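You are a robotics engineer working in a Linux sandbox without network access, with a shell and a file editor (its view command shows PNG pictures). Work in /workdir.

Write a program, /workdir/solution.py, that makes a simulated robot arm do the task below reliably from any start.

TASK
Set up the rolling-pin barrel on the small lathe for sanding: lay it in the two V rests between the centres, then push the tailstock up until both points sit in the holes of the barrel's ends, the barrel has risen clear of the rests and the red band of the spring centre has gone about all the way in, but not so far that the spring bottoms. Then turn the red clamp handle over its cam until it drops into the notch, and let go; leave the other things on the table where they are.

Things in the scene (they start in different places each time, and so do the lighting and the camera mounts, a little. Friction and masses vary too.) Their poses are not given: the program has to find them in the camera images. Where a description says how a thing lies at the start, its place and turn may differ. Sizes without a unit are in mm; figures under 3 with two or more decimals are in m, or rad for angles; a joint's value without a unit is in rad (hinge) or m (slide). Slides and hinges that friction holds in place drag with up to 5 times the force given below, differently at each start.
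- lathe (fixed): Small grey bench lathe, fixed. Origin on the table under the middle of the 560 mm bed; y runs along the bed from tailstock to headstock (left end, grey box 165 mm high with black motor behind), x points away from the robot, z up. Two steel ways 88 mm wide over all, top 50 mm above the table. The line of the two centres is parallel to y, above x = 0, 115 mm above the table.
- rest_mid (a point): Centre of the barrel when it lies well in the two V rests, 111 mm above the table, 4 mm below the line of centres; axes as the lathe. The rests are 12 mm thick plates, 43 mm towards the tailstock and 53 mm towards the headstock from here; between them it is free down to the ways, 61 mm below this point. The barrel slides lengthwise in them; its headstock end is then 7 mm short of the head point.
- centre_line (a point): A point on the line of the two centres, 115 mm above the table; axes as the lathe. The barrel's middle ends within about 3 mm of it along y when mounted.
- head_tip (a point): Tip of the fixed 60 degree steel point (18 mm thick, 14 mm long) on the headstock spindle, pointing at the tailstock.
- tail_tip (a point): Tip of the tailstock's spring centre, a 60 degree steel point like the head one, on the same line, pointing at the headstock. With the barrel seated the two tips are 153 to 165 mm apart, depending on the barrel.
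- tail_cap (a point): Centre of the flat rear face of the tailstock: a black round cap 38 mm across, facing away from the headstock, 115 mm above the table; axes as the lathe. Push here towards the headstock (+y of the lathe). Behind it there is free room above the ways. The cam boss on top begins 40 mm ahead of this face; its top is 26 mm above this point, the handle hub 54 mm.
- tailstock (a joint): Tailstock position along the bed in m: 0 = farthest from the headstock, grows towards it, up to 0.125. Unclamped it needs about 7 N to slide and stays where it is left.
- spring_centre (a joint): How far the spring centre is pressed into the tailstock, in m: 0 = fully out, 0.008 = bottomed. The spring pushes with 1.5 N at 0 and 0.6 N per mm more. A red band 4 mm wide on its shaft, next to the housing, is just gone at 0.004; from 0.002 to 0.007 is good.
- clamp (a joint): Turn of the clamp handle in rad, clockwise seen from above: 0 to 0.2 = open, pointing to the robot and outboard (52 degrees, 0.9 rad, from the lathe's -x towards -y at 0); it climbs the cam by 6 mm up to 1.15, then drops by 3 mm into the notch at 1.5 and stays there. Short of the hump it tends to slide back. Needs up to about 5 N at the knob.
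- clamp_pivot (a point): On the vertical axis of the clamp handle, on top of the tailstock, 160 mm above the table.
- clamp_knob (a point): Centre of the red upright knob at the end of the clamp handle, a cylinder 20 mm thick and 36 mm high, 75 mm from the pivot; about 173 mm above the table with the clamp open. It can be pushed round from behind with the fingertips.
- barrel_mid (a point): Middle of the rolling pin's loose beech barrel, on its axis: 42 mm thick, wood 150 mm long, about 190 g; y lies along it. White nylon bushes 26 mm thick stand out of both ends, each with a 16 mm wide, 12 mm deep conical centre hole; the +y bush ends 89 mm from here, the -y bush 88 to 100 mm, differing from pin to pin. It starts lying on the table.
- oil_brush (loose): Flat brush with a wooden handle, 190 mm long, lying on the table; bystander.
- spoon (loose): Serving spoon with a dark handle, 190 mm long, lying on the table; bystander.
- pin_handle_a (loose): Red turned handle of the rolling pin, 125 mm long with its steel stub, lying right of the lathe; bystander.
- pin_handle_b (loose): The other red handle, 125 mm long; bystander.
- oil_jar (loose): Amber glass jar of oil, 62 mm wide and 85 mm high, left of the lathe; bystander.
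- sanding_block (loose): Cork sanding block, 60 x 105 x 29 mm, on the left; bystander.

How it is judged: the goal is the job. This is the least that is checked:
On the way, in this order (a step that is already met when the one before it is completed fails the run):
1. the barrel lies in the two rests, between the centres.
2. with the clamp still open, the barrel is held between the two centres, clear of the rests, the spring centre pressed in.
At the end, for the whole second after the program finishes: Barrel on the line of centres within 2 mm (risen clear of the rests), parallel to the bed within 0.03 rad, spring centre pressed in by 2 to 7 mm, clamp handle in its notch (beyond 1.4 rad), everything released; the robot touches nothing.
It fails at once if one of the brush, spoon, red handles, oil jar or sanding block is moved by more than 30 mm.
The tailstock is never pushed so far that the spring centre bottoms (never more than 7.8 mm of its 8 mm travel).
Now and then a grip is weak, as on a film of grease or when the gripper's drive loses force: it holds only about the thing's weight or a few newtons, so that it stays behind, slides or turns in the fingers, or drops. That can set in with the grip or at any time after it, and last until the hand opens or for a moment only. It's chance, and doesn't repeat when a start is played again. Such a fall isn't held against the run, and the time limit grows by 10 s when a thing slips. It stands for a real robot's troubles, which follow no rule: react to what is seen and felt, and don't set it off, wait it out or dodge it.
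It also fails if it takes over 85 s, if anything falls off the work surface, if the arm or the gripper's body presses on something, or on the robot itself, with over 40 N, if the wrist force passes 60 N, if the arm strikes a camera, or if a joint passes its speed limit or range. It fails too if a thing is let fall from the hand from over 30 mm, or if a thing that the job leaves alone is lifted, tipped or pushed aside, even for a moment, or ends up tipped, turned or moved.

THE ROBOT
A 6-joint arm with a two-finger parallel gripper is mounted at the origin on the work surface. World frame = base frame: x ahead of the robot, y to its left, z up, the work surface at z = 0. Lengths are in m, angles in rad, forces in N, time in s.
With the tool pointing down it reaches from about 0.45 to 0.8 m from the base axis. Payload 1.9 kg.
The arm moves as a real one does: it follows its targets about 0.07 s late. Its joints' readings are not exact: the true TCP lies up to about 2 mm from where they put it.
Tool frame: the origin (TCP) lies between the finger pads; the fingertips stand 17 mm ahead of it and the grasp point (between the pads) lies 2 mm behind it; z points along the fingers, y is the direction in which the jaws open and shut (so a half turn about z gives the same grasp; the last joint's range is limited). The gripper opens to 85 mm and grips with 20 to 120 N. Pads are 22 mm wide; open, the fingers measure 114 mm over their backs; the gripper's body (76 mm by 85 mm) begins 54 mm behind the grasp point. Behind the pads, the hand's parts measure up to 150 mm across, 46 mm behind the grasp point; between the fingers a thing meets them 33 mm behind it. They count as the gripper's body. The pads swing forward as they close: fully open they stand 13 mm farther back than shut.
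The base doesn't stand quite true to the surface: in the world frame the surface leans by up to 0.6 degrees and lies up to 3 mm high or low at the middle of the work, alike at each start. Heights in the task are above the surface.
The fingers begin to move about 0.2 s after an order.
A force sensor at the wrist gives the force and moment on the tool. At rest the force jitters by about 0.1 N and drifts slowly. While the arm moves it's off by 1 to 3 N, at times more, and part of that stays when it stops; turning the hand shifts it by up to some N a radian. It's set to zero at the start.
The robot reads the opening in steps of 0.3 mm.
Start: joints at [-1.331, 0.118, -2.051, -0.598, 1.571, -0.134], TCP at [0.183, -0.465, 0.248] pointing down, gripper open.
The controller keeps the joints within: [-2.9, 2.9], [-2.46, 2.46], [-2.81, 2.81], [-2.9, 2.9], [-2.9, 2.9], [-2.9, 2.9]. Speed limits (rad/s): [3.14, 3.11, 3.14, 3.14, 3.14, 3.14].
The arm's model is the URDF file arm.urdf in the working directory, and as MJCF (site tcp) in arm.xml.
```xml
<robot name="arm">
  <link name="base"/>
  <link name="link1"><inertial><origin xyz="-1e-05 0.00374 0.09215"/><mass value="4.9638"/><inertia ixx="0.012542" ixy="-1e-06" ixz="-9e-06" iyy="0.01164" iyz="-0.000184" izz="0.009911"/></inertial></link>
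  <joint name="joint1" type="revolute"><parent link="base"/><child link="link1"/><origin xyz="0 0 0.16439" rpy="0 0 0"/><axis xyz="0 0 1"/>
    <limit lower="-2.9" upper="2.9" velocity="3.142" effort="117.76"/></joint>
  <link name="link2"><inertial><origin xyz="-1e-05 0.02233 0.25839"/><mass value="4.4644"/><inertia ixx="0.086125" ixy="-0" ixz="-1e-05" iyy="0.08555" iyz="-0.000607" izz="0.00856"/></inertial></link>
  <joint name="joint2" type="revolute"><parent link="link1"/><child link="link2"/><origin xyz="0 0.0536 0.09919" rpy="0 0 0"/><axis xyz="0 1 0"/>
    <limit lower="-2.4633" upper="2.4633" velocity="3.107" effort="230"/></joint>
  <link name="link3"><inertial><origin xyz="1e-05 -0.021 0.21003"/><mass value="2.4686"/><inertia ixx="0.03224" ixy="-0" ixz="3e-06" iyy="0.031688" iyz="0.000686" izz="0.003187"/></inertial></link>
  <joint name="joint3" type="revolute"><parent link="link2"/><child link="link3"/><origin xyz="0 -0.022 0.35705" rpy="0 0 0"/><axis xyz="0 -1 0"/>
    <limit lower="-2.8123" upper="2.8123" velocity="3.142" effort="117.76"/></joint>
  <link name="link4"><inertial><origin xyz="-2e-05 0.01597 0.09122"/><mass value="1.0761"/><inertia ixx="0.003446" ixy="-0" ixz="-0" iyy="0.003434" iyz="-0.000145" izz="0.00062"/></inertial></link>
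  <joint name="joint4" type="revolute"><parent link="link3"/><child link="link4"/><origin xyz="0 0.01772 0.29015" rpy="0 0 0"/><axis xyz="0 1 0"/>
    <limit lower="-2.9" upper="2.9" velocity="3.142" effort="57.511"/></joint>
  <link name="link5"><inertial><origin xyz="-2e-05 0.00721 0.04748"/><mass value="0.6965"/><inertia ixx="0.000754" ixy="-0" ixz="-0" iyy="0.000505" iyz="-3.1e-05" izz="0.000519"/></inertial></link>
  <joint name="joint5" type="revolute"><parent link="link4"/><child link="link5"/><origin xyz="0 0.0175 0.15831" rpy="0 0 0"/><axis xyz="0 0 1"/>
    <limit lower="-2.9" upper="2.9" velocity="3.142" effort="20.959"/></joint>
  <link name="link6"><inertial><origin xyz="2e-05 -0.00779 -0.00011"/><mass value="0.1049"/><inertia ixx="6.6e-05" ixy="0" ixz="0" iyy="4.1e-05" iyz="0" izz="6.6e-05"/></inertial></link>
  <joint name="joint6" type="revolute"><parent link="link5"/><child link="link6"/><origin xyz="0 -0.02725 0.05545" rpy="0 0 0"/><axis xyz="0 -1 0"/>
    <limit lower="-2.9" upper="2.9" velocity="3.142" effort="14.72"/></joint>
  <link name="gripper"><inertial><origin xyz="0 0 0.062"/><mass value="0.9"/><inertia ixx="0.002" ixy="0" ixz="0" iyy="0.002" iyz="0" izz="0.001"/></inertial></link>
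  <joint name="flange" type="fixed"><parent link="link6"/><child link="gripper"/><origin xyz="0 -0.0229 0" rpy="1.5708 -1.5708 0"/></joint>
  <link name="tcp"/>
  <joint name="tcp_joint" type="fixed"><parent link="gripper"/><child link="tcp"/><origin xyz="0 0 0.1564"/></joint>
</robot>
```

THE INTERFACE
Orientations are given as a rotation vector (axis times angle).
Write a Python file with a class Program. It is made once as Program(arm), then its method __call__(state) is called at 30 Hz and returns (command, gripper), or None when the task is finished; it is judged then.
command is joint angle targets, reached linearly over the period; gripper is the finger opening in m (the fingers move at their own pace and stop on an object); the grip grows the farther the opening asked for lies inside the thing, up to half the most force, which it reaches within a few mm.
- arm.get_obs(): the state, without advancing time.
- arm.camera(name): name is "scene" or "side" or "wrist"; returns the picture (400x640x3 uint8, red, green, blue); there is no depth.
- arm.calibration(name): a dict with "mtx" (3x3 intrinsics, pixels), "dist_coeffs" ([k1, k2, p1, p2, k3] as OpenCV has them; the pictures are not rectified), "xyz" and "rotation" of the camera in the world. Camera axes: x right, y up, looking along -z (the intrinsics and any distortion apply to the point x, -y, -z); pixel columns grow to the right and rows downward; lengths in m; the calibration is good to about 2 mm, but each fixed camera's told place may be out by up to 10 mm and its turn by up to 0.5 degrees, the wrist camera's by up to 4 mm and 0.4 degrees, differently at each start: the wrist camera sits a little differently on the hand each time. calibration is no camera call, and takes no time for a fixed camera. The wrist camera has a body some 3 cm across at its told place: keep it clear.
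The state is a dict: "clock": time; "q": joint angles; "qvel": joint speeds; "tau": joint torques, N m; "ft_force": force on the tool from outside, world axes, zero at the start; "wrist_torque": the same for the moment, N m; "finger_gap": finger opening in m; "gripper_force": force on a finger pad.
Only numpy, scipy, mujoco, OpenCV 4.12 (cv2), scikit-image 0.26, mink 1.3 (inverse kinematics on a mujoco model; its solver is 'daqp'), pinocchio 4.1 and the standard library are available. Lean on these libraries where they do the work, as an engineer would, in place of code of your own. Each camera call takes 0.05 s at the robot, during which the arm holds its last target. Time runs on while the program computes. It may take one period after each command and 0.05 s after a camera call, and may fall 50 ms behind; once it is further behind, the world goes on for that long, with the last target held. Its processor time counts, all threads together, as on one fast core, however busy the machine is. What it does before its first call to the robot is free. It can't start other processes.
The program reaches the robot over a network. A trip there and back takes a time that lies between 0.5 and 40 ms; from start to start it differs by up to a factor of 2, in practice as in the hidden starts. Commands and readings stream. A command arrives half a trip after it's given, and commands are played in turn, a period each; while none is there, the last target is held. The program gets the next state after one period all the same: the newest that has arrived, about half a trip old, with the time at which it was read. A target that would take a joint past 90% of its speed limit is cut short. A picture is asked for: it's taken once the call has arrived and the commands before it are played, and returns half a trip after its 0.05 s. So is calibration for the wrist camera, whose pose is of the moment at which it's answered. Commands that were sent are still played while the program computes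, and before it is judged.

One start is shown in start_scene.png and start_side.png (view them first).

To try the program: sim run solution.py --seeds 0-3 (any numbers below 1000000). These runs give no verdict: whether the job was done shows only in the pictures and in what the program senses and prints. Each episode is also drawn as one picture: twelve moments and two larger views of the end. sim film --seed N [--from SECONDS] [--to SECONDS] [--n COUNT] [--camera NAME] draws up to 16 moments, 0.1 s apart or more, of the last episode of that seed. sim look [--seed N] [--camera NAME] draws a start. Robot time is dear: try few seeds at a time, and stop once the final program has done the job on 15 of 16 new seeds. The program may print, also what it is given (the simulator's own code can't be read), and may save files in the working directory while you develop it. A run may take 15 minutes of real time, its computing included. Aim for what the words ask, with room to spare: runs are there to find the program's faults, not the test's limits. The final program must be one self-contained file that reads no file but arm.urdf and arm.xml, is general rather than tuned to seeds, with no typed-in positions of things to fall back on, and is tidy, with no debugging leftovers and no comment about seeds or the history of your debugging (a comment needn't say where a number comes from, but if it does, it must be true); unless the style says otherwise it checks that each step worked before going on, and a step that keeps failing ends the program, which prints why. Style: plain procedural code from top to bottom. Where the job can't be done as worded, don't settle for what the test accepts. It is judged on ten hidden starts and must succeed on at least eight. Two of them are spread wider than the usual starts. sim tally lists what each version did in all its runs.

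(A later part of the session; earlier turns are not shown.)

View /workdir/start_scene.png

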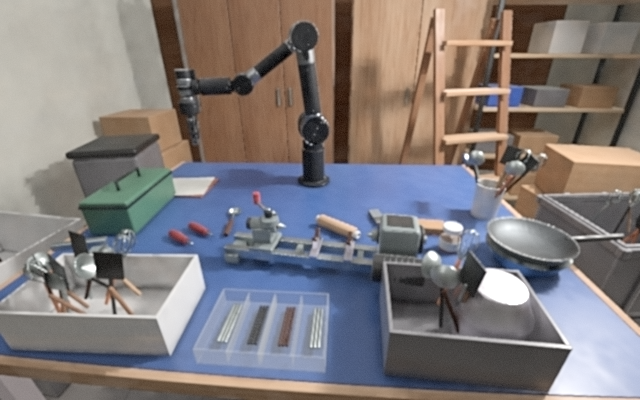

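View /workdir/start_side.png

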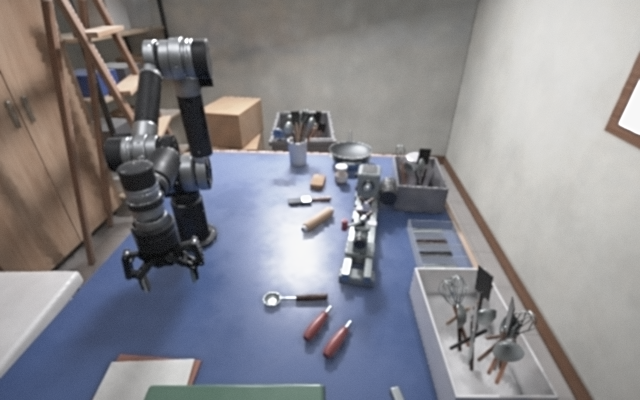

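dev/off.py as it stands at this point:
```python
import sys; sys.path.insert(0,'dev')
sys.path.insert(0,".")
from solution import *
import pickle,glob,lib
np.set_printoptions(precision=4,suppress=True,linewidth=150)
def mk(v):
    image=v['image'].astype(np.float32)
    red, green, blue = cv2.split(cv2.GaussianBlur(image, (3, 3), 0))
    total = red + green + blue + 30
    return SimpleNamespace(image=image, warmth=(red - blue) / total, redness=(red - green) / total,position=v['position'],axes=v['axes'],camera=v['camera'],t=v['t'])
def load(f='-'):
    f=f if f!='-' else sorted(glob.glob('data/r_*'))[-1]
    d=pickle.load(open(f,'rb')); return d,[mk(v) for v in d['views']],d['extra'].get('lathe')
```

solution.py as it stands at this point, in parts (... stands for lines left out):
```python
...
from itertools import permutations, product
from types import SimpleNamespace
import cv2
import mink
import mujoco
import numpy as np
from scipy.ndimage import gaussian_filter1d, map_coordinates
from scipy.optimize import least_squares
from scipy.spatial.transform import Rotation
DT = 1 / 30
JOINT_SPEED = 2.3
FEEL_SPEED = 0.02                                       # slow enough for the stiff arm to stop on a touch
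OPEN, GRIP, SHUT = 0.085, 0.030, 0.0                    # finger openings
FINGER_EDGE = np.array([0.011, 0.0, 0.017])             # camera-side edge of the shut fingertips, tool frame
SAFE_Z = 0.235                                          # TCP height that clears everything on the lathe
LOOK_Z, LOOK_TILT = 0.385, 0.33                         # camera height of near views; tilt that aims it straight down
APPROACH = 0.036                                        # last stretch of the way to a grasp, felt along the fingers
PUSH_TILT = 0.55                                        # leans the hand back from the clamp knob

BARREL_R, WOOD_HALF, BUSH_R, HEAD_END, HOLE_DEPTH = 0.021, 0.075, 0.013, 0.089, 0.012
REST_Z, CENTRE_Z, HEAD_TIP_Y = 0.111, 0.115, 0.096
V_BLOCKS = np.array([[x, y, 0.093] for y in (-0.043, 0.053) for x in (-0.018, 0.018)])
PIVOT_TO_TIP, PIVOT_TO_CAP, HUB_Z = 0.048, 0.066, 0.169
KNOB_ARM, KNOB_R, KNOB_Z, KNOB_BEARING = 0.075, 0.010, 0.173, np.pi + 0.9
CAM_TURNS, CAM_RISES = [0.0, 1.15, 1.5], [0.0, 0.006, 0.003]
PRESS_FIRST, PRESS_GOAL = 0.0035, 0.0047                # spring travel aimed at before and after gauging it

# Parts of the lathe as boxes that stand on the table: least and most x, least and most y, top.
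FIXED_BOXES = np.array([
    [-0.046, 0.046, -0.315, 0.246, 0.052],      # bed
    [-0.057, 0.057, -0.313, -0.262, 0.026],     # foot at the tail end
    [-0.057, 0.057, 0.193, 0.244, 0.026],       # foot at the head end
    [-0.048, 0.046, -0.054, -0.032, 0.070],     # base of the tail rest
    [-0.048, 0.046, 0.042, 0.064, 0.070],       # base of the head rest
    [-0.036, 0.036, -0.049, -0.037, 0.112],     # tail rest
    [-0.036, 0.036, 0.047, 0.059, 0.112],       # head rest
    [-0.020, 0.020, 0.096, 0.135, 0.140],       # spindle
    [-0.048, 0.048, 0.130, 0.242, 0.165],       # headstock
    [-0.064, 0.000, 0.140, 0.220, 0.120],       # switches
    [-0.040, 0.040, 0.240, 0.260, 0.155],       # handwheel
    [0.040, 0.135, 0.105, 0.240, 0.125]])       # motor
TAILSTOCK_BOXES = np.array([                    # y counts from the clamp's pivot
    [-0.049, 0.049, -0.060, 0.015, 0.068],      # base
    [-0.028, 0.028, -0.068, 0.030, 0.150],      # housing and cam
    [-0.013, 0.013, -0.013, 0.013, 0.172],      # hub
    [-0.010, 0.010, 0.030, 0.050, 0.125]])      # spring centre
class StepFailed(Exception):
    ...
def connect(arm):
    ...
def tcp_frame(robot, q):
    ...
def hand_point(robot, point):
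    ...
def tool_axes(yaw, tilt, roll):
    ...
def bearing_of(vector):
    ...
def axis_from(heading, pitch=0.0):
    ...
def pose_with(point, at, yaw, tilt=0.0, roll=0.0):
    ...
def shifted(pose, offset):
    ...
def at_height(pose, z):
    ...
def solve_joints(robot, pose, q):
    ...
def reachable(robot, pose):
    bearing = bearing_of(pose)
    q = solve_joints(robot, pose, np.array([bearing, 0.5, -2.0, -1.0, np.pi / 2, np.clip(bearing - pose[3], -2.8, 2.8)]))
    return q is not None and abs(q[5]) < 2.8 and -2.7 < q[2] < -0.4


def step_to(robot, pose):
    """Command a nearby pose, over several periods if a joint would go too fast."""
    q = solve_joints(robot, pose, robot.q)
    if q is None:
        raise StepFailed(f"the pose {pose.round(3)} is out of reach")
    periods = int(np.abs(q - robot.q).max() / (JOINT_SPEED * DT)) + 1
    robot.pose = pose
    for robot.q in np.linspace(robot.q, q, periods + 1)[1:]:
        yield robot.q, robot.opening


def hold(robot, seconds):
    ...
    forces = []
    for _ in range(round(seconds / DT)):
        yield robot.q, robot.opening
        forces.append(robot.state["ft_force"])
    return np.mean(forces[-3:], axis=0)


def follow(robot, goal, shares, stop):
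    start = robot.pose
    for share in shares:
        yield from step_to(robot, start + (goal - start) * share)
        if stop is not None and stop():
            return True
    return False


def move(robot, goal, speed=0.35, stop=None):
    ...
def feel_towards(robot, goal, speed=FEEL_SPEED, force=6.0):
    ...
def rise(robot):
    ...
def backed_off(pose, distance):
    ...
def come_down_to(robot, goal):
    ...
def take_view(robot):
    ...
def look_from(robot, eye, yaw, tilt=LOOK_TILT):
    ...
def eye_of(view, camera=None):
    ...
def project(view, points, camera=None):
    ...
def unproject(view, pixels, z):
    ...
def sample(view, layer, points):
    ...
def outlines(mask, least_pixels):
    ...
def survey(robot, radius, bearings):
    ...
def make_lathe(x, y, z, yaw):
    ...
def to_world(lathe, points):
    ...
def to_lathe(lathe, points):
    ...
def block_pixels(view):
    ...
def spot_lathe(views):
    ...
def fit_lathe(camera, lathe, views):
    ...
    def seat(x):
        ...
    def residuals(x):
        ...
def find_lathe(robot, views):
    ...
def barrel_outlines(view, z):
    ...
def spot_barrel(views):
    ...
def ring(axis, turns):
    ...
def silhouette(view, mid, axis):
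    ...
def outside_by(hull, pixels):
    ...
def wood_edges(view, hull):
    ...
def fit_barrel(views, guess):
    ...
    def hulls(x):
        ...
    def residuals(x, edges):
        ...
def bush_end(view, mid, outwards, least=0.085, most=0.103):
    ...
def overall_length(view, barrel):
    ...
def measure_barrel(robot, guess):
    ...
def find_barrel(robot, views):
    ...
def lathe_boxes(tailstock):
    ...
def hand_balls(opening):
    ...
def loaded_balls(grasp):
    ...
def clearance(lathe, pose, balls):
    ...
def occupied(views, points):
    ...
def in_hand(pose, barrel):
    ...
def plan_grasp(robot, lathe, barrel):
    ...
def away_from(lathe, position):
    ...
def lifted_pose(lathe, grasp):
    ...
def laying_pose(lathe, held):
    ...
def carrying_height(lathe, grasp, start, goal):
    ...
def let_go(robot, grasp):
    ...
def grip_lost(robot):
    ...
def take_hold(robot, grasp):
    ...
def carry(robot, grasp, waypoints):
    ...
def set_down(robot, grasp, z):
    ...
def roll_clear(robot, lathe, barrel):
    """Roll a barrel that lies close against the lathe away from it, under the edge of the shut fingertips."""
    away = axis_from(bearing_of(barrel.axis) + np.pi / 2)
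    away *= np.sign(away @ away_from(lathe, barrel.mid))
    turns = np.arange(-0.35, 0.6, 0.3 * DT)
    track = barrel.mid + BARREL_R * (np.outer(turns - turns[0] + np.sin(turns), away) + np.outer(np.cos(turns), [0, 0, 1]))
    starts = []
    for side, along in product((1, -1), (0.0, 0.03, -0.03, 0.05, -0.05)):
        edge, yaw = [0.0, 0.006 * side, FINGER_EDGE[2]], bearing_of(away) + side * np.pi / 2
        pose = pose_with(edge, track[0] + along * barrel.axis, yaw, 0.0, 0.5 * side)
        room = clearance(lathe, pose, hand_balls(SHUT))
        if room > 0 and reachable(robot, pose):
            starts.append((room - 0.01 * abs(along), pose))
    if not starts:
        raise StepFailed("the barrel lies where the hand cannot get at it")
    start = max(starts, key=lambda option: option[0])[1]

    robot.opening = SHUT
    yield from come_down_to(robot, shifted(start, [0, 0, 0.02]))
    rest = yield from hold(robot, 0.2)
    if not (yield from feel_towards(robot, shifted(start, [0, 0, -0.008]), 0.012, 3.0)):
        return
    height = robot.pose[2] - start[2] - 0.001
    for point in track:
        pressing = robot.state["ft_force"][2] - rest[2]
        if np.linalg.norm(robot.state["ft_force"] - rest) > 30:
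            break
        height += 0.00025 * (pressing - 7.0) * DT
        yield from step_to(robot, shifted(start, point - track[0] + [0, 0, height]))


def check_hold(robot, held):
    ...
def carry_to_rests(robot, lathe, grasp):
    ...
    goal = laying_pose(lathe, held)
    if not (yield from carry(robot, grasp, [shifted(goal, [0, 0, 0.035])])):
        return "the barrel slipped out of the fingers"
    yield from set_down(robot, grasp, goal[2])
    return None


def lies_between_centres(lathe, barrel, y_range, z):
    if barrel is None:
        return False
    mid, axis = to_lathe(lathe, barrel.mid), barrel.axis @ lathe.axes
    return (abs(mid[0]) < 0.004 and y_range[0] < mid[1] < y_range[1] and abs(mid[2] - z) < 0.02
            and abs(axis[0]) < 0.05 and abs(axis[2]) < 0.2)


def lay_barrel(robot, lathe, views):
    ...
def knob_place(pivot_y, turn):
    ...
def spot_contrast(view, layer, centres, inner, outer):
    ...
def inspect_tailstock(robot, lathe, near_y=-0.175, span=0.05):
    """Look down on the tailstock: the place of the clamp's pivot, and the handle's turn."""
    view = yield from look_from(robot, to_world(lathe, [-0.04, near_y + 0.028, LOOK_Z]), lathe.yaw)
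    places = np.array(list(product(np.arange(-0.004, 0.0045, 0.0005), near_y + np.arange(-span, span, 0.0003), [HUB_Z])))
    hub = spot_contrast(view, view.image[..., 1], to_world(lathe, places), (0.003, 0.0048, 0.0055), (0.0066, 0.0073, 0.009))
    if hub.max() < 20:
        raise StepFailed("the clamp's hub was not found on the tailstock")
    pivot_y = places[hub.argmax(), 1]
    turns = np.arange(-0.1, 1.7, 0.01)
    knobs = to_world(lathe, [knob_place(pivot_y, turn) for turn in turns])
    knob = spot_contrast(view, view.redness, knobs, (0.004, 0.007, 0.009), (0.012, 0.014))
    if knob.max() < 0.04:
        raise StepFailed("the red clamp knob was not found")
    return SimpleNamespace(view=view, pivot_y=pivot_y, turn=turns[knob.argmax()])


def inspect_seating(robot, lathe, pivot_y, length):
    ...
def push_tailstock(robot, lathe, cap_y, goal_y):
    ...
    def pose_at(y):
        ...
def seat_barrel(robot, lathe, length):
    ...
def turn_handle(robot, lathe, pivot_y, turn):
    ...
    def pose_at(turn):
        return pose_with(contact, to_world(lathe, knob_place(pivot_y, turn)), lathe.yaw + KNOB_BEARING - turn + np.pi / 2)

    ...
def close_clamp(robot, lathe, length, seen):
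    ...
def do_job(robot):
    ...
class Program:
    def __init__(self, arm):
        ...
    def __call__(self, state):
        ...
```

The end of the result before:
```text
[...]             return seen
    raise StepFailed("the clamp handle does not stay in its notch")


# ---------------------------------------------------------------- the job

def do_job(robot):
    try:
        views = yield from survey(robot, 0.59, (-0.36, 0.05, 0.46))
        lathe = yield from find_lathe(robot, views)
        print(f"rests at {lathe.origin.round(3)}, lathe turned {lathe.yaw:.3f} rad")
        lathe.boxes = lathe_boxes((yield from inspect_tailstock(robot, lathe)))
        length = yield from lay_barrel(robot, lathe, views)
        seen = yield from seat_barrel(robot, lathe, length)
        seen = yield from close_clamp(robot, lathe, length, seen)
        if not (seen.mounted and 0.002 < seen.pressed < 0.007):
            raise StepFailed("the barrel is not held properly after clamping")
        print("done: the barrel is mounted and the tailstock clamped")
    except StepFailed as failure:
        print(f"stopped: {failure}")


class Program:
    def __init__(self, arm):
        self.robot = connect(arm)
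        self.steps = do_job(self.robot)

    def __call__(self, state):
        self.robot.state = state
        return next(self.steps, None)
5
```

```bash
cd /workdir; python - <<'E'
s=open('solution.py').read()
def rep(a,b):
    global s
    assert s.count(a)==1,(s.count(a),a); s=s.replace(a,b)
rep('''    q = solve_joints(robot, pose, np.array([bearing, 0.5, -2.0, -1.0, np.pi / 2, np.clip(bearing - pose[3], -2.8, 2.8)]))
''','''    elbow_up = np.array([bearing, 0.5, -2.0, -1.0, np.pi / 2, np.clip(bearing - pose[3], -2.8, 2.8)])
    q = solve_joints(robot, pose, elbow_up)
''')
rep('''    robot.pose = pose
    for robot.q in np.linspace(robot.q, q, periods + 1)[1:]:
        yield robot.q, robot.opening
''','''    targets = np.linspace(robot.q, q, periods + 1)[1:]
    robot.q, robot.pose = q, pose
    for target in targets:
        yield target, robot.opening
''')
rep('''    turns = np.arange(-0.35, 0.6, 0.3 * DT)
    track = barrel.mid + BARREL_R * (np.outer(turns - turns[0] + np.sin(turns), away) + np.outer(np.cos(turns), [0, 0, 1]))
''','''    turns = np.arange(-0.35, 0.6, 0.3 * DT)[:, None]      # where the edge touches, as an angle from the barrel's top
    track = barrel.mid + BARREL_R * ((turns - turns[0] + np.sin(turns)) * away + np.cos(turns) * [0, 0, 1])
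''')
rep('''    """Look down on the tailstock: the place of the clamp's pivot, and the handle's turn."""''','''    """Look down on the tailstock: the clamp's pivot, searched for within span of near_y, and the handle's turn."""''')
rep('''    places = np.array(list(product(np.arange(-0.004, 0.0045, 0.0005), near_y + np.arange(-span, span, 0.0003), [HUB_Z])))
    hub = spot_contrast(view, view.image[..., 1], to_world(lathe, places), (0.003, 0.0048, 0.0055), (0.0066, 0.0073, 0.009))
''','''    across, along = np.arange(-0.004, 0.0045, 0.0005), near_y + np.arange(-span, span, 0.0003)
    places = np.array(list(product(across, along, [HUB_Z])))
    bright_bolt, dark_hub = (0.003, 0.0048, 0.0055), (0.0066, 0.0073, 0.009)
    hub = spot_contrast(view, view.image[..., 1], to_world(lathe, places), bright_bolt, dark_hub)
''')
rep('''        return pose_with(contact, to_world(lathe, knob_place(pivot_y, turn)), lathe.yaw + KNOB_BEARING - turn + np.pi / 2)
''','''        yaw = lathe.yaw + KNOB_BEARING - turn + np.pi / 2
        return pose_with(contact, to_world(lathe, knob_place(pivot_y, turn)), yaw)
''')
rep('''def follow(robot, goal, shares, stop):
''','''def follow(robot, goal, shares, stop):
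    """Pass through the given shares of the straight way to a pose; returns True if stop() cut it short."""
''')
rep('''def lies_between_centres(lathe, barrel, y_range, z):
''','''def lies_between_centres(lathe, barrel, y_range, z):
    """Whether a barrel fitted to one view from above, which gives its height only roughly, is in line with the bed."""
''')
open('solution.py','w').write(s)
E
awk 'length>120' solution.py; cat solution.py dev/rec.py dev/band.py > dev/t.py; sim run dev/t.py --seeds 17,21 | grep -v "lathe fit"; cat > dev/g16.py <<'E'
from off import *
rows=[]
def o(v,y0):
    Y,X=np.meshgrid(np.arange(y0+.025,y0-.005,-.03/400)[:400],np.arange(.012,-.003,-.000075)[:200])
    P=to_world(la,np.stack([X,Y,.115+np.sqrt((.009**2-X**2).clip(0))],-1))
    return np.stack([sample(v,v.image[...,k],P) for k in (2,1,0)],-1).astype(np.uint8)
for f in sorted(glob.glob('data/r_*'))[-2:]:
    d,V,la=load(f);S=[v for v in V if to_lathe(la,eye_of(v)[0])[0]>.12 and eye_of(v)[0][2]<.34]
    ims=[o(v,to_lathe(la,eye_of(v)[0])[1]-.04) for v in S]
    while len(ims)<3: ims.append(ims[0]*0)
    rows.append(np.hstack(ims[:3])); rows.append(cv2.resize(S[-1].image[100:300,:600,::-1].astype(np.uint8),None,fx=2,fy=2))
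cv2.imwrite('m.png',np.vstack(rows))
E
python dev/g16.py
```

View /workdir/m.png

```text
seed 17: ran (57.7 s, 0.25 s of it while the program computed)
  peaks (forces smoothed over 0.04 s; joint_speed as a share of its limit): {'wrist_N': 16.94, 'joint_speed': 0.71}
  printed:
    7.3 rests at [0.636 0.069 0.001], lathe turned -0.039 rad
    11.2   grasp [-0.255  0.213  0.02 ] [-0.49  0.87 -0.  ] [ 2.05 -0.    0.  ] room 0.127 0.064 held [-0.     0.     0.002] [0.1852 0.1855]
    19.1   in hand [-0.0019 -0.0006  0.0037] [ 1. -0.  0.]
    24.9   lies (array([-0.0004,  0.0002,  0.1084]), array([ 0.001,  1.   , -0.012]))
    24.9 the barrel lies in the rests; it is 185.5 mm long
    33.9   push -0.2637 -0.176 -0.1762
    36.3 spring pressed in 2.8 mm, barrel -1.0 mm short of its seat, handle at 0.15 rad
    43.1   push -0.1762 -0.1744 -0.1746
    45.5 spring pressed in 4.2 mm, barrel -1.3 mm short of its seat, handle at 0.15 rad
    54.7 spring pressed in 3.9 mm, barrel -1.0 mm short of its seat, handle at 1.50 rad
    56.4 done: the barrel is mounted and the tailstock clamped
    56.4 data/r_17992209014_686.pkl
seed 21: ran (56.96 s, 0.28 s of it while the program computed)
  peaks (forces smoothed over 0.04 s; joint_speed as a share of its limit): {'wrist_N': 17.25, 'joint_speed': 0.74}
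  printed:
    7.3 rests at [0.635 0.104 0.001], lathe turned -0.122 rad
    11.2   grasp [-0.24   0.188  0.02 ] [0.99 0.12 0.  ] [0. 0. 0.] room 0.081 0.064 held [ 0.012 -0.     0.002] [0.182  0.1822]
    18.6   in hand [ 0.0131 -0.0011  0.0018] [ 1.   -0.01 -0.03]
    24.3   lies (array([-0.0007,  0.0008,  0.1084]), array([0.004, 1.   , 0.007]))
    24.3 the barrel lies in the rests; it is 182.2 mm long
    33.1   push -0.2559 -0.1727 -0.173
    35.5 spring pressed in 2.6 mm, barrel -1.3 mm short of its seat, handle at 0.12 rad
    42.2   push -0.173 -0.1709 -0.1711
    44.6 spring pressed in 4.5 mm, barrel -1.3 mm short of its seat, handle at 0.12 rad
    53.9 spring pressed in 3.9 mm, barrel -1.3 mm short of its seat, handle at 1.50 rad
    55.6 done: the barrel is mounted and the tailstock clamped
    55.6 data/r_17992209015_1039.pkl
seed 17 drawn, picture: /workdir/pics/film_43_17.png
seed 21 drawn, picture: /workdir/pics/film_43_21.png
2 run
```

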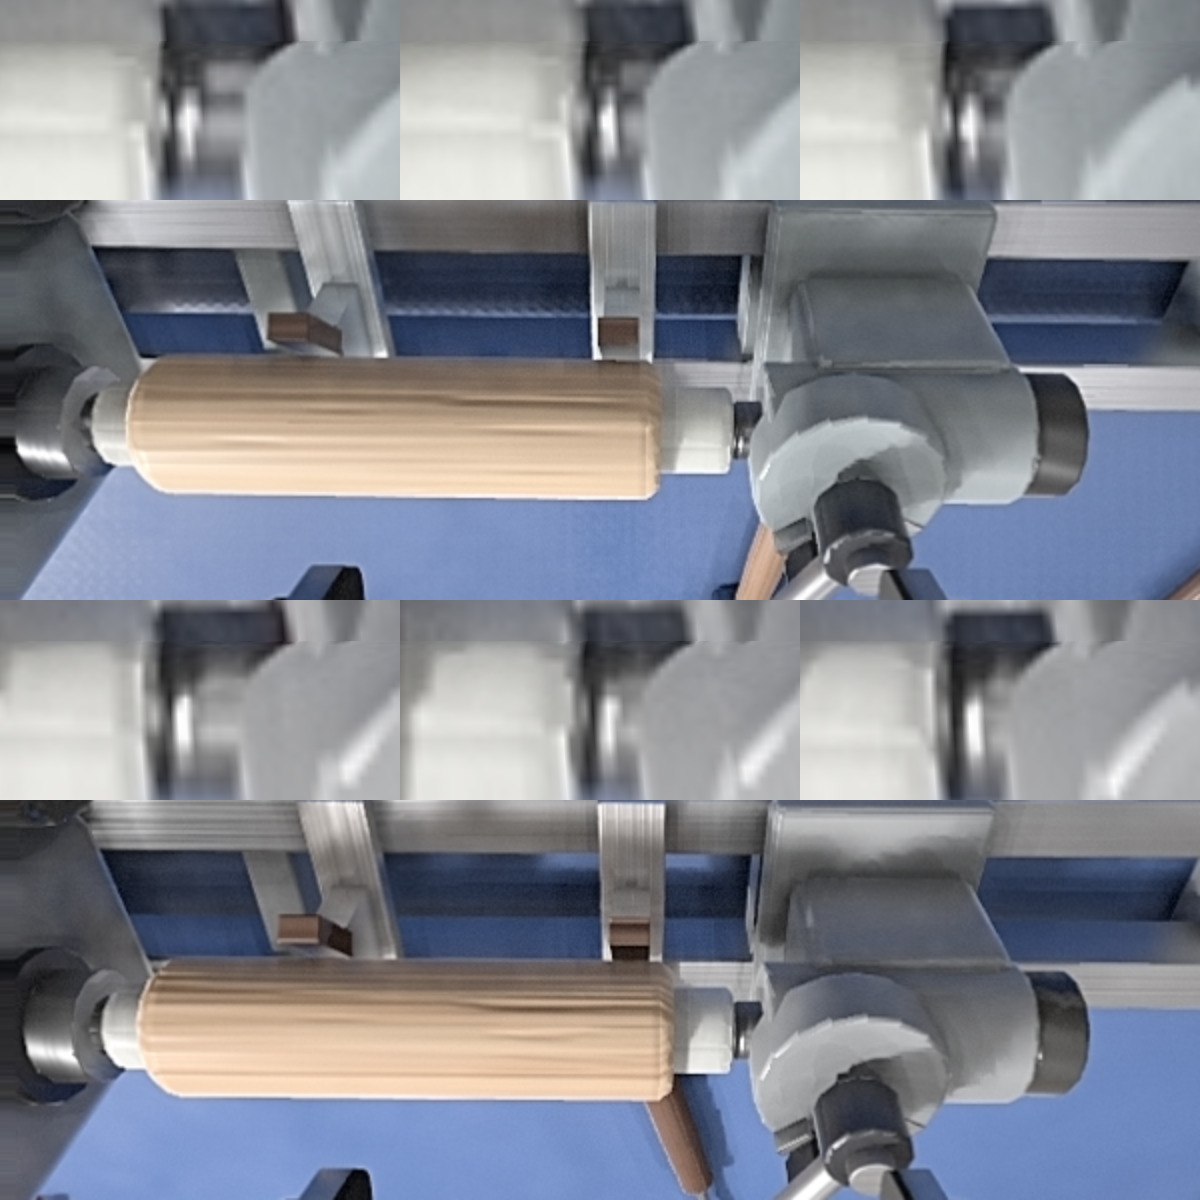

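```bash
cd /workdir; sed -i 's/PRESS_FIRST, PRESS_GOAL = 0.0035, 0.0047/PRESS_FIRST, PRESS_GOAL = 0.0033, 0.0045/' solution.py; sim run solution.py --seeds 1000-1007 | grep -v "printed"
```

```text
seed 1000: ran (53.49 s, 0.36 s of it while the program computed)
  peaks (forces smoothed over 0.04 s; joint_speed as a share of its limit): {'wrist_N': 15.89, 'joint_speed': 0.71}
    rests at [0.607 0.01  0.002], lathe turned -0.089 rad
    the barrel lies in the rests; it is 182.2 mm long
    spring pressed in 3.2 mm, barrel -0.8 mm short of its seat, handle at 0.08 rad
    spring pressed in 3.9 mm, barrel -0.8 mm short of its seat, handle at 0.08 rad
    spring pressed in 3.6 mm, barrel -0.5 mm short of its seat, handle at 1.50 rad
    done: the barrel is mounted and the tailstock clamped
seed 1001: ran (53.31 s, 0.25 s of it while the program computed)
  peaks (forces smoothed over 0.04 s; joint_speed as a share of its limit): {'wrist_N': 19.52, 'joint_speed': 0.72}
    rests at [ 0.523  0.041 -0.   ], lathe turned 0.106 rad
    the barrel lies in the rests; it is 179.0 mm long
    spring pressed in 2.3 mm, barrel -0.8 mm short of its seat, handle at 0.07 rad
    spring pressed in 4.2 mm, barrel -0.8 mm short of its seat, handle at 0.06 rad
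    spring pressed in 3.9 mm, barrel -0.5 mm short of its seat, handle at 1.50 rad
    done: the barrel is mounted and the tailstock clamped
seed 1002: ran (52.73 s, 0.23 s of it while the program computed)
  peaks (forces smoothed over 0.04 s; joint_speed as a share of its limit): {'wrist_N': 16.75, 'joint_speed': 0.7}
    rests at [ 0.527  0.117 -0.001], lathe turned -0.031 rad
    the barrel lies in the rests; it is 179.0 mm long
    spring pressed in 2.6 mm, barrel -0.8 mm short of its seat, handle at 0.12 rad
    spring pressed in 4.2 mm, barrel -0.8 mm short of its seat, handle at 0.12 rad
    spring pressed in 3.9 mm, barrel -0.8 mm short of its seat, handle at 1.51 rad
    done: the barrel is mounted and the tailstock clamped
seed 1003: ran (52.09 s, 0.27 s of it while the program computed)
  peaks (forces smoothed over 0.04 s; joint_speed as a share of its limit): {'wrist_N': 17.02, 'joint_speed': 0.72}
    rests at [0.525 0.192 0.001], lathe turned 0.050 rad
    the barrel lies in the rests; it is 179.5 mm long
    spring pressed in 2.9 mm, barrel -0.8 mm short of its seat, handle at 0.19 rad
    spring pressed in 3.7 mm, barrel -1.0 mm short of its seat, handle at 0.19 rad
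    spring pressed in 3.4 mm, barrel -1.0 mm short of its seat, handle at 1.49 rad
    done: the barrel is mounted and the tailstock clamped
seed 1004: ran (51.15 s, 0.28 s of it while the program computed)
  peaks (forces smoothed over 0.04 s; joint_speed as a share of its limit): {'wrist_N': 17.96, 'joint_speed': 0.71}
    rests at [0.55  0.088 0.   ], lathe turned -0.034 rad
    the barrel lies in the rests; it is 181.7 mm long
    spring pressed in 3.1 mm, barrel -0.3 mm short of its seat, handle at 0.07 rad
    spring pressed in 4.2 mm, barrel -0.3 mm short of its seat, handle at 0.07 rad
    spring pressed in 3.6 mm, barrel -0.3 mm short of its seat, handle at 1.50 rad
    done: the barrel is mounted and the tailstock clamped
seed 1005: ran (51.79 s, 0.33 s of it while the program computed)
  peaks (forces smoothed over 0.04 s; joint_speed as a share of its limit): {'wrist_N': 18.95, 'joint_speed': 0.71}
    rests at [0.622 0.059 0.002], lathe turned 0.043 rad
    the barrel lies in the rests; it is 187.2 mm long
    spring pressed in 2.4 mm, barrel -1.3 mm short of its seat, handle at 0.13 rad
    spring pressed in 4.0 mm, barrel -1.5 mm short of its seat, handle at 0.13 rad
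    spring pressed in 3.3 mm, barrel -1.3 mm short of its seat, handle at 1.50 rad
    done: the barrel is mounted and the tailstock clamped
seed 1006: ran (52.46 s, 0.26 s of it while the program computed)
  peaks (forces smoothed over 0.04 s; joint_speed as a share of its limit): {'wrist_N': 15.43, 'joint_speed': 0.71}
    rests at [0.573 0.204 0.   ], lathe turned -0.077 rad
    the barrel lies in the rests; it is 181.0 mm long
    spring pressed in 2.9 mm, barrel -0.8 mm short of its seat, handle at 0.07 rad
    spring pressed in 4.3 mm, barrel -0.8 mm short of its seat, handle at 0.07 rad
    spring pressed in 3.7 mm, barrel -0.8 mm short of its seat, handle at 1.50 rad
    done: the barrel is mounted and the tailstock clamped
seed 1007: ran (46.26 s, 0.28 s of it while the program computed)
  peaks (forces smoothed over 0.04 s; joint_speed as a share of its limit): {'wrist_N': 17.55, 'joint_speed': 0.72}
    rests at [0.597 0.231 0.001], lathe turned -0.089 rad
    the barrel lies in the rests; it is 183.7 mm long
    spring pressed in 3.7 mm, barrel +0.0 mm short of its seat, handle at 0.19 rad
    spring pressed in 3.4 mm, barrel +0.0 mm short of its seat, handle at 1.50 rad
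    done: the barrel is mounted and the tailstock clamped
seed 1000 drawn, picture: /workdir/pics/film_51_1000.png
seed 1001 drawn, picture: /workdir/pics/film_51_1001.png
seed 1002 drawn, picture: /workdir/pics/film_51_1002.png
seed 1003 drawn, picture: /workdir/pics/film_51_1003.png
seed 1004 drawn, picture: /workdir/pics/film_51_1004.png
seed 1005 drawn, picture: /workdir/pics/film_51_1005.png
seed 1006 drawn, picture: /workdir/pics/film_51_1006.png
seed 1007 drawn, picture: /workdir/pics/film_51_1007.png
8 run
```

```bash
cd /workdir; sim run solution.py --seeds 1008-1015 | grep -v "printed"
```

```text
seed 1008: ran (52.91 s, 0.29 s of it while the program computed)
  peaks (forces smoothed over 0.04 s; joint_speed as a share of its limit): {'wrist_N': 19.01, 'joint_speed': 0.71}
    rests at [0.521 0.233 0.002], lathe turned 0.145 rad
    the barrel lies in the rests; it is 178.0 mm long
    spring pressed in 3.2 mm, barrel -0.8 mm short of its seat, handle at 0.05 rad
    spring pressed in 4.0 mm, barrel -0.8 mm short of its seat, handle at 0.05 rad
    spring pressed in 3.1 mm, barrel -1.0 mm short of its seat, handle at 1.50 rad
    done: the barrel is mounted and the tailstock clamped
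seed 1009: ran (44.77 s, 0.42 s of it while the program computed)
  peaks (forces smoothed over 0.04 s; joint_speed as a share of its limit): {'wrist_N': 21.23, 'joint_speed': 0.7}
    rests at [0.589 0.188 0.   ], lathe turned -0.063 rad
    the barrel lies in the rests; it is 184.0 mm long
    spring pressed in 3.9 mm, barrel +0.3 mm short of its seat, handle at 0.14 rad
    spring pressed in 3.3 mm, barrel +0.3 mm short of its seat, handle at 1.50 rad
    done: the barrel is mounted and the tailstock clamped
seed 1010: ran (51.08 s, 0.31 s of it while the program computed)
  peaks (forces smoothed over 0.04 s; joint_speed as a share of its limit): {'wrist_N': 20.68, 'joint_speed': 0.72}
    rests at [0.599 0.066 0.   ], lathe turned 0.144 rad
    the barrel lies in the rests; it is 186.7 mm long
    spring pressed in 3.4 mm, barrel +0.0 mm short of its seat, handle at 0.11 rad
    spring pressed in 4.3 mm, barrel +0.0 mm short of its seat, handle at 0.12 rad
    spring pressed in 4.2 mm, barrel +0.3 mm short of its seat, handle at 1.50 rad
    done: the barrel is mounted and the tailstock clamped
seed 1011: ran (52.52 s, 0.33 s of it while the program computed)
  peaks (forces smoothed over 0.04 s; joint_speed as a share of its limit): {'wrist_N': 19.58, 'joint_speed': 0.71}
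    rests at [0.585 0.163 0.001], lathe turned -0.125 rad
    the barrel lies in the rests; it is 190.0 mm long
    spring pressed in 1.8 mm, barrel -1.5 mm short of its seat, handle at 0.18 rad
    spring pressed in 4.0 mm, barrel -1.8 mm short of its seat, handle at 0.18 rad
    spring pressed in 3.7 mm, barrel -1.8 mm short of its seat, handle at 1.49 rad
    done: the barrel is mounted and the tailstock clamped
seed 1012: ran (51.6 s, 0.17 s of it while the program computed)
  peaks (forces smoothed over 0.04 s; joint_speed as a share of its limit): {'wrist_N': 21.1, 'joint_speed': 0.74}
    rests at [0.628 0.061 0.001], lathe turned 0.108 rad
    the barrel lies in the rests; it is 178.5 mm long
    spring pressed in 2.9 mm, barrel -0.8 mm short of its seat, handle at 0.18 rad
    spring pressed in 4.3 mm, barrel -0.8 mm short of its seat, handle at 0.18 rad
    spring pressed in 3.6 mm, barrel -0.5 mm short of its seat, handle at 1.50 rad
    done: the barrel is mounted and the tailstock clamped
seed 1013: ran (52.73 s, 0.25 s of it while the program computed)
  peaks (forces smoothed over 0.04 s; joint_speed as a share of its limit): {'wrist_N': 18.79, 'joint_speed': 0.74}
    rests at [0.632 0.011 0.002], lathe turned -0.016 rad
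    the barrel lies in the rests; it is 179.0 mm long
    spring pressed in 3.1 mm, barrel -0.5 mm short of its seat, handle at 0.07 rad
    spring pressed in 4.0 mm, barrel -0.8 mm short of its seat, handle at 0.07 rad
    spring pressed in 3.7 mm, barrel -0.5 mm short of its seat, handle at 1.49 rad
    done: the barrel is mounted and the tailstock clamped
seed 1014: ran (51.85 s, 0.23 s of it while the program computed)
  peaks (forces smoothed over 0.04 s; joint_speed as a share of its limit): {'wrist_N': 12.36, 'joint_speed': 0.71}
    rests at [0.636 0.158 0.001], lathe turned 0.147 rad
    the barrel lies in the rests; it is 181.0 mm long
    spring pressed in 2.6 mm, barrel -1.0 mm short of its seat, handle at 0.15 rad
    spring pressed in 4.3 mm, barrel -1.0 mm short of its seat, handle at 0.15 rad
    spring pressed in 3.9 mm, barrel -0.8 mm short of its seat, handle at 1.50 rad
    done: the barrel is mounted and the tailstock clamped
seed 1015: ran (51.08 s, 0.17 s of it while the program computed)
  peaks (forces smoothed over 0.04 s; joint_speed as a share of its limit): {'wrist_N': 13.93, 'joint_speed': 0.7}
    rests at [0.633 0.001 0.   ], lathe turned -0.122 rad
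    the barrel lies in the rests; it is 186.7 mm long
    spring pressed in 2.6 mm, barrel -1.0 mm short of its seat, handle at 0.06 rad
    spring pressed in 4.2 mm, barrel -1.0 mm short of its seat, handle at 0.06 rad
    spring pressed in 3.6 mm, barrel -0.8 mm short of its seat, handle at 1.51 rad
    done: the barrel is mounted and the tailstock clamped
seed 1008 drawn, picture: /workdir/pics/film_59_1008.png
seed 1009 drawn, picture: /workdir/pics/film_59_1009.png
seed 1010 drawn, picture: /workdir/pics/film_59_1010.png
seed 1011 drawn, picture: /workdir/pics/film_59_1011.png
seed 1012 drawn, picture: /workdir/pics/film_59_1012.png
seed 1013 drawn, picture: /workdir/pics/film_59_1013.png
seed 1014 drawn, picture: /workdir/pics/film_59_1014.png
seed 1015 drawn, picture: /workdir/pics/film_59_1015.png
8 run
```

```bash
cd /workdir; python - <<'E'
import cv2,glob,numpy as np
fs=sorted(glob.glob('pics/film_5*_10[01]?.png'),key=lambda f:f[-8:]);print(len(fs))
A=[];B=[]
for f in fs:
    im=cv2.imread(f)
    w=cv2.resize(im[745:1000,:600],(480,204));cv2.putText(w,f[-8:-4],(4,14),0,.5,(0,255,255));A.append(w)
    a,b=im[0:225,0:300],im[450:675,900:1200]
    d=cv2.absdiff(a,b).max(2);o=(b*0.6).astype(np.uint8);o[d>35]=(0,255,255)
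    B.append(cv2.resize(o[70:175,40:280],None,fx=2,fy=2))
cv2.imwrite('m.png',np.vstack([np.hstack(A[i:i+4]) for i in range(0,16,4)]+[np.hstack(B[i:i+4]) for i in range(0,16,4)]))
E
sim tally | tail -8
```

View /workdir/m.png

```text
16
version 20, dev/d.py: 1 runs, on seeds 18; peak wrist force 22 N, highest fall 68 mm, largest shift of a thing to be left alone 0 mm
version 21, dev/d.py: 1 runs, on seeds 5; peak wrist force 6 N, highest fall 107 mm, largest shift of a thing to be left alone 27 mm
version 22, dev/d.py: 1 runs, on seeds 7; peak wrist force 18 N, highest fall 0 mm, largest shift of a thing to be left alone 0 mm
version 23, dev/d.py: 1 runs, on seeds 9; peak wrist force 33 N, highest fall 0 mm, largest shift of a thing to be left alone 0 mm
version 24, dev/d.py: 1 runs, on seeds 9; peak wrist force 33 N, highest fall 0 mm, largest shift of a thing to be left alone 0 mm
version 25, dev/d.py: 1 runs, on seeds 10; peak wrist force 15 N, highest fall 183 mm, largest shift of a thing to be left alone 2 mm
version 26, dev/t.py: 2 runs, on seeds 17,21; peak wrist force 17 N, highest fall 0 mm, largest shift of a thing to be left alone 0 mm
version 27, solution.py as it stands: 16 runs, on seeds 1000-1015; peak wrist force 21 N, highest fall 0 mm, largest shift of a thing to be left alone 0 mm
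```

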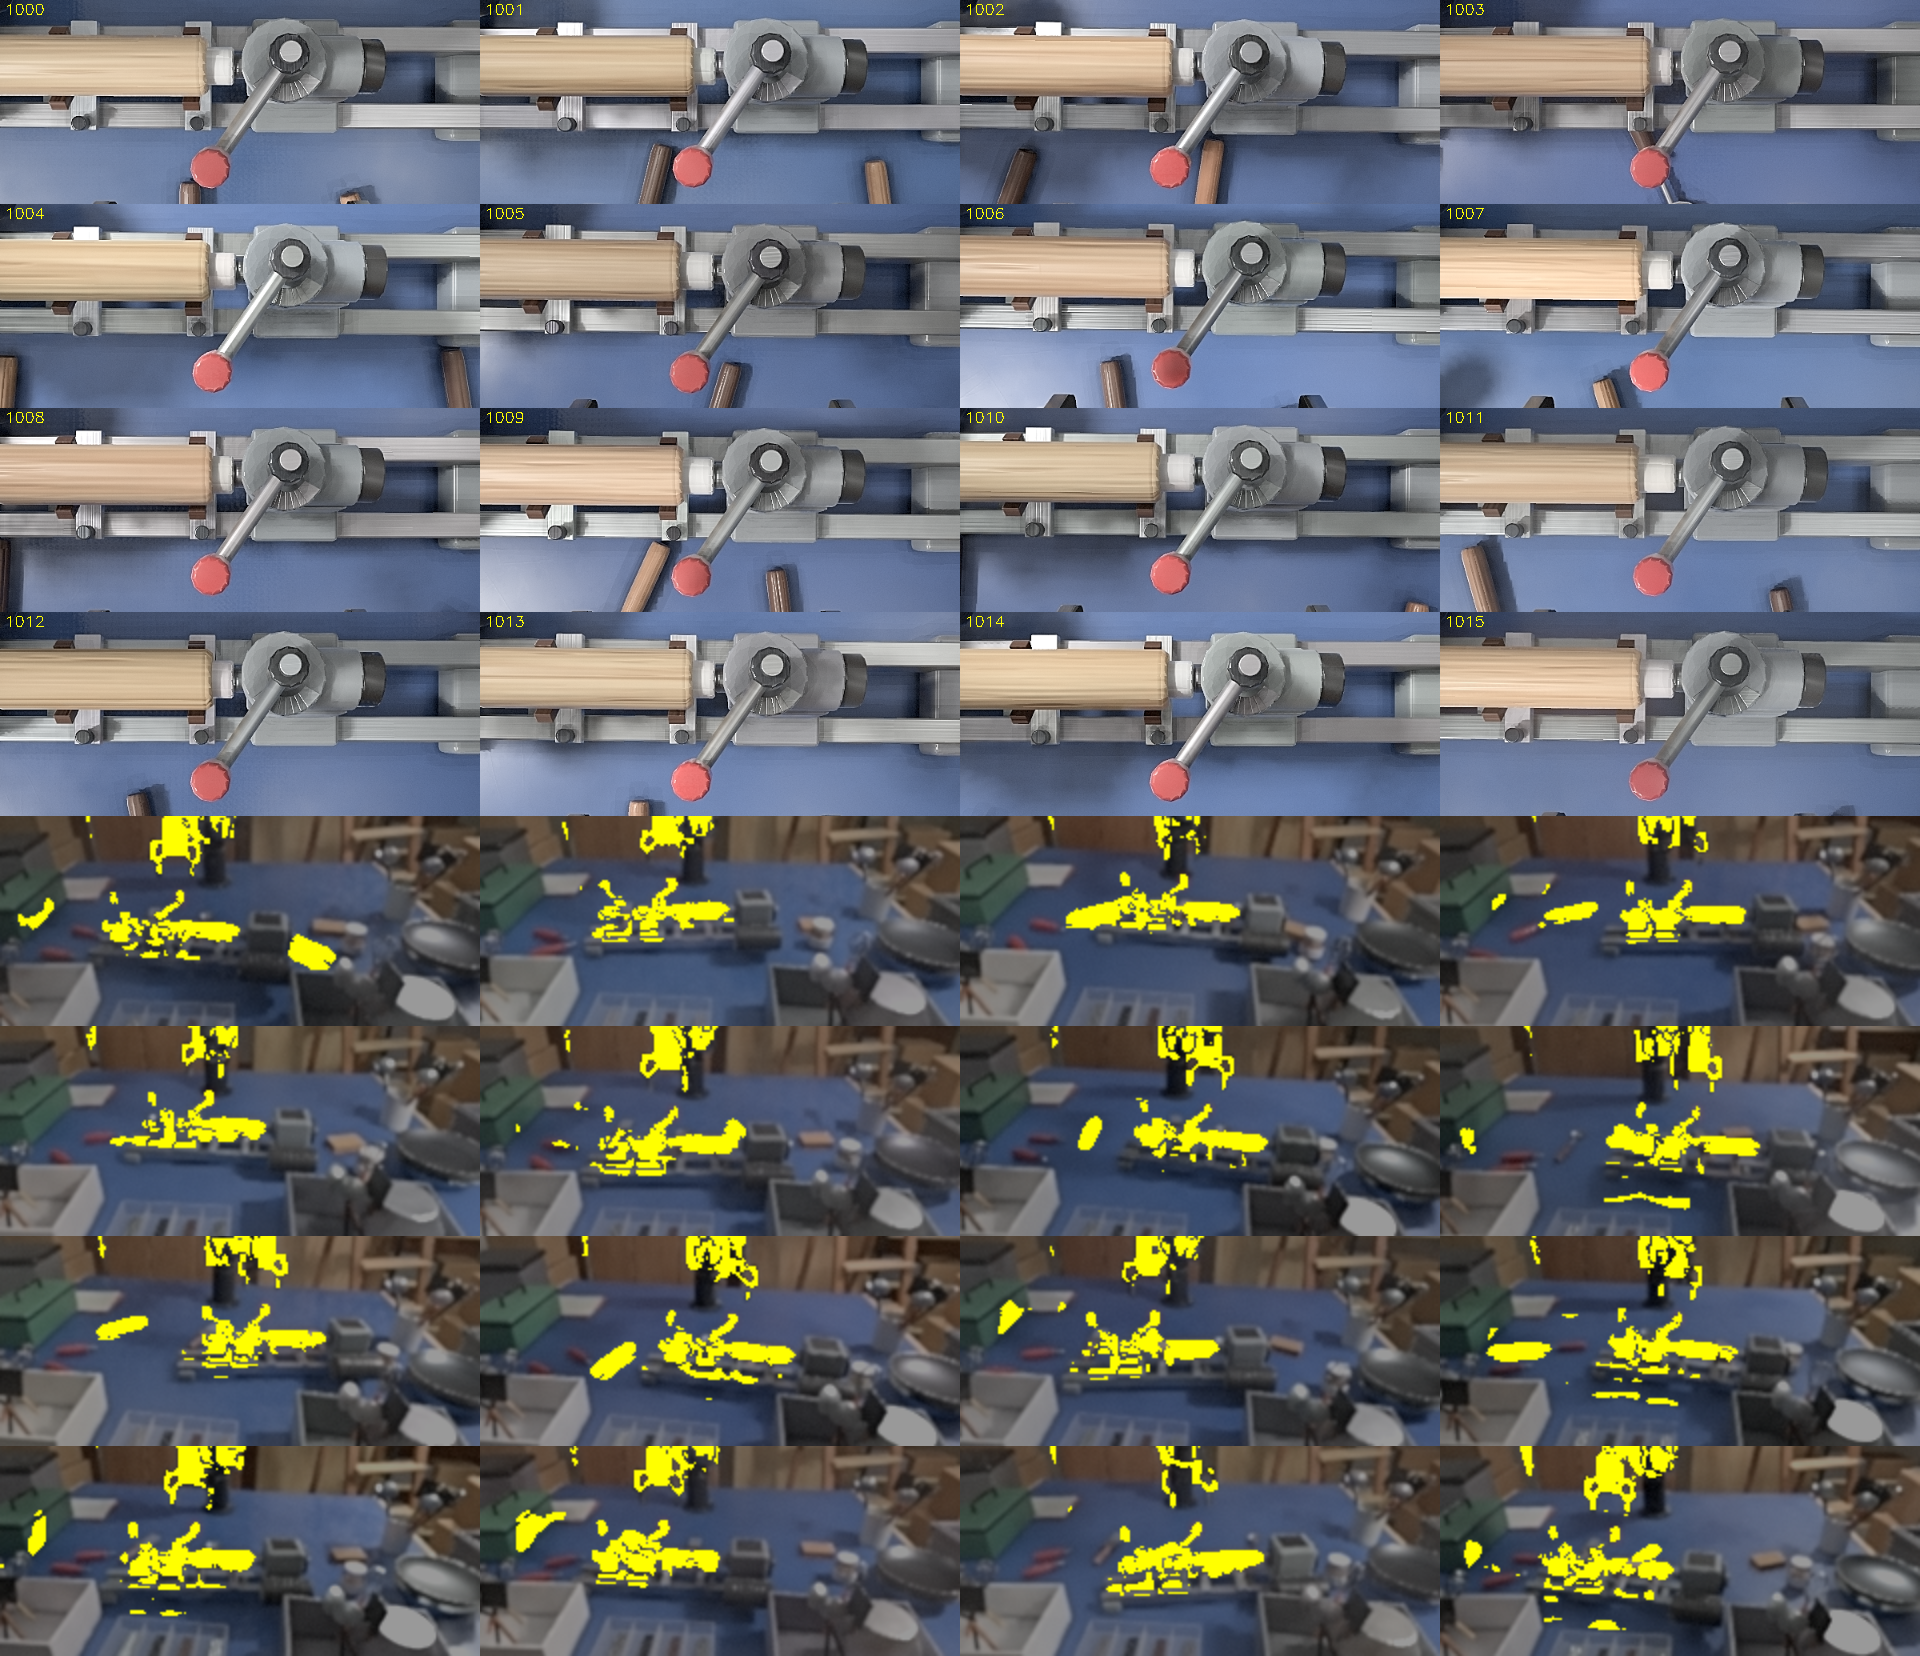

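```bash
cd /workdir; sim tally; rm -rf m.png m2.png __pycache__; grep -n -i "seed\|debug\|pickle\|open(" solution.py; wc -l solution.py
```

```text
versions 1-15: 24 runs
version 16, dev/t.py: 8 runs, on seeds 13-20; peak wrist force 22 N, highest fall 0 mm, largest shift of a thing to be left alone 0 mm
version 17, dev/d.py: 1 runs, on seeds 13; peak wrist force 20 N, highest fall 138 mm, largest shift of a thing to be left alone 0 mm
version 18, dev/d.py: 1 runs, on seeds 14; peak wrist force 9 N, highest fall 77 mm, largest shift of a thing to be left alone 14 mm
version 19, dev/d.py: 1 runs, on seeds 16; peak wrist force 17 N, highest fall 27 mm, largest shift of a thing to be left alone 0 mm
version 20, dev/d.py: 1 runs, on seeds 18; peak wrist force 22 N, highest fall 68 mm, largest shift of a thing to be left alone 0 mm
version 21, dev/d.py: 1 runs, on seeds 5; peak wrist force 6 N, highest fall 107 mm, largest shift of a thing to be left alone 27 mm
version 22, dev/d.py: 1 runs, on seeds 7; peak wrist force 18 N, highest fall 0 mm, largest shift of a thing to be left alone 0 mm
version 23, dev/d.py: 1 runs, on seeds 9; peak wrist force 33 N, highest fall 0 mm, largest shift of a thing to be left alone 0 mm
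version 24, dev/d.py: 1 runs, on seeds 9; peak wrist force 33 N, highest fall 0 mm, largest shift of a thing to be left alone 0 mm
version 25, dev/d.py: 1 runs, on seeds 10; peak wrist force 15 N, highest fall 183 mm, largest shift of a thing to be left alone 2 mm
version 26, dev/t.py: 2 runs, on seeds 17,21; peak wrist force 17 N, highest fall 0 mm, largest shift of a thing to be left alone 0 mm
version 27, solution.py as it stands: 16 runs, on seeds 1000-1015; peak wrist force 21 N, highest fall 0 mm, largest shift of a thing to be left alone 0 mm
892 solution.py
```

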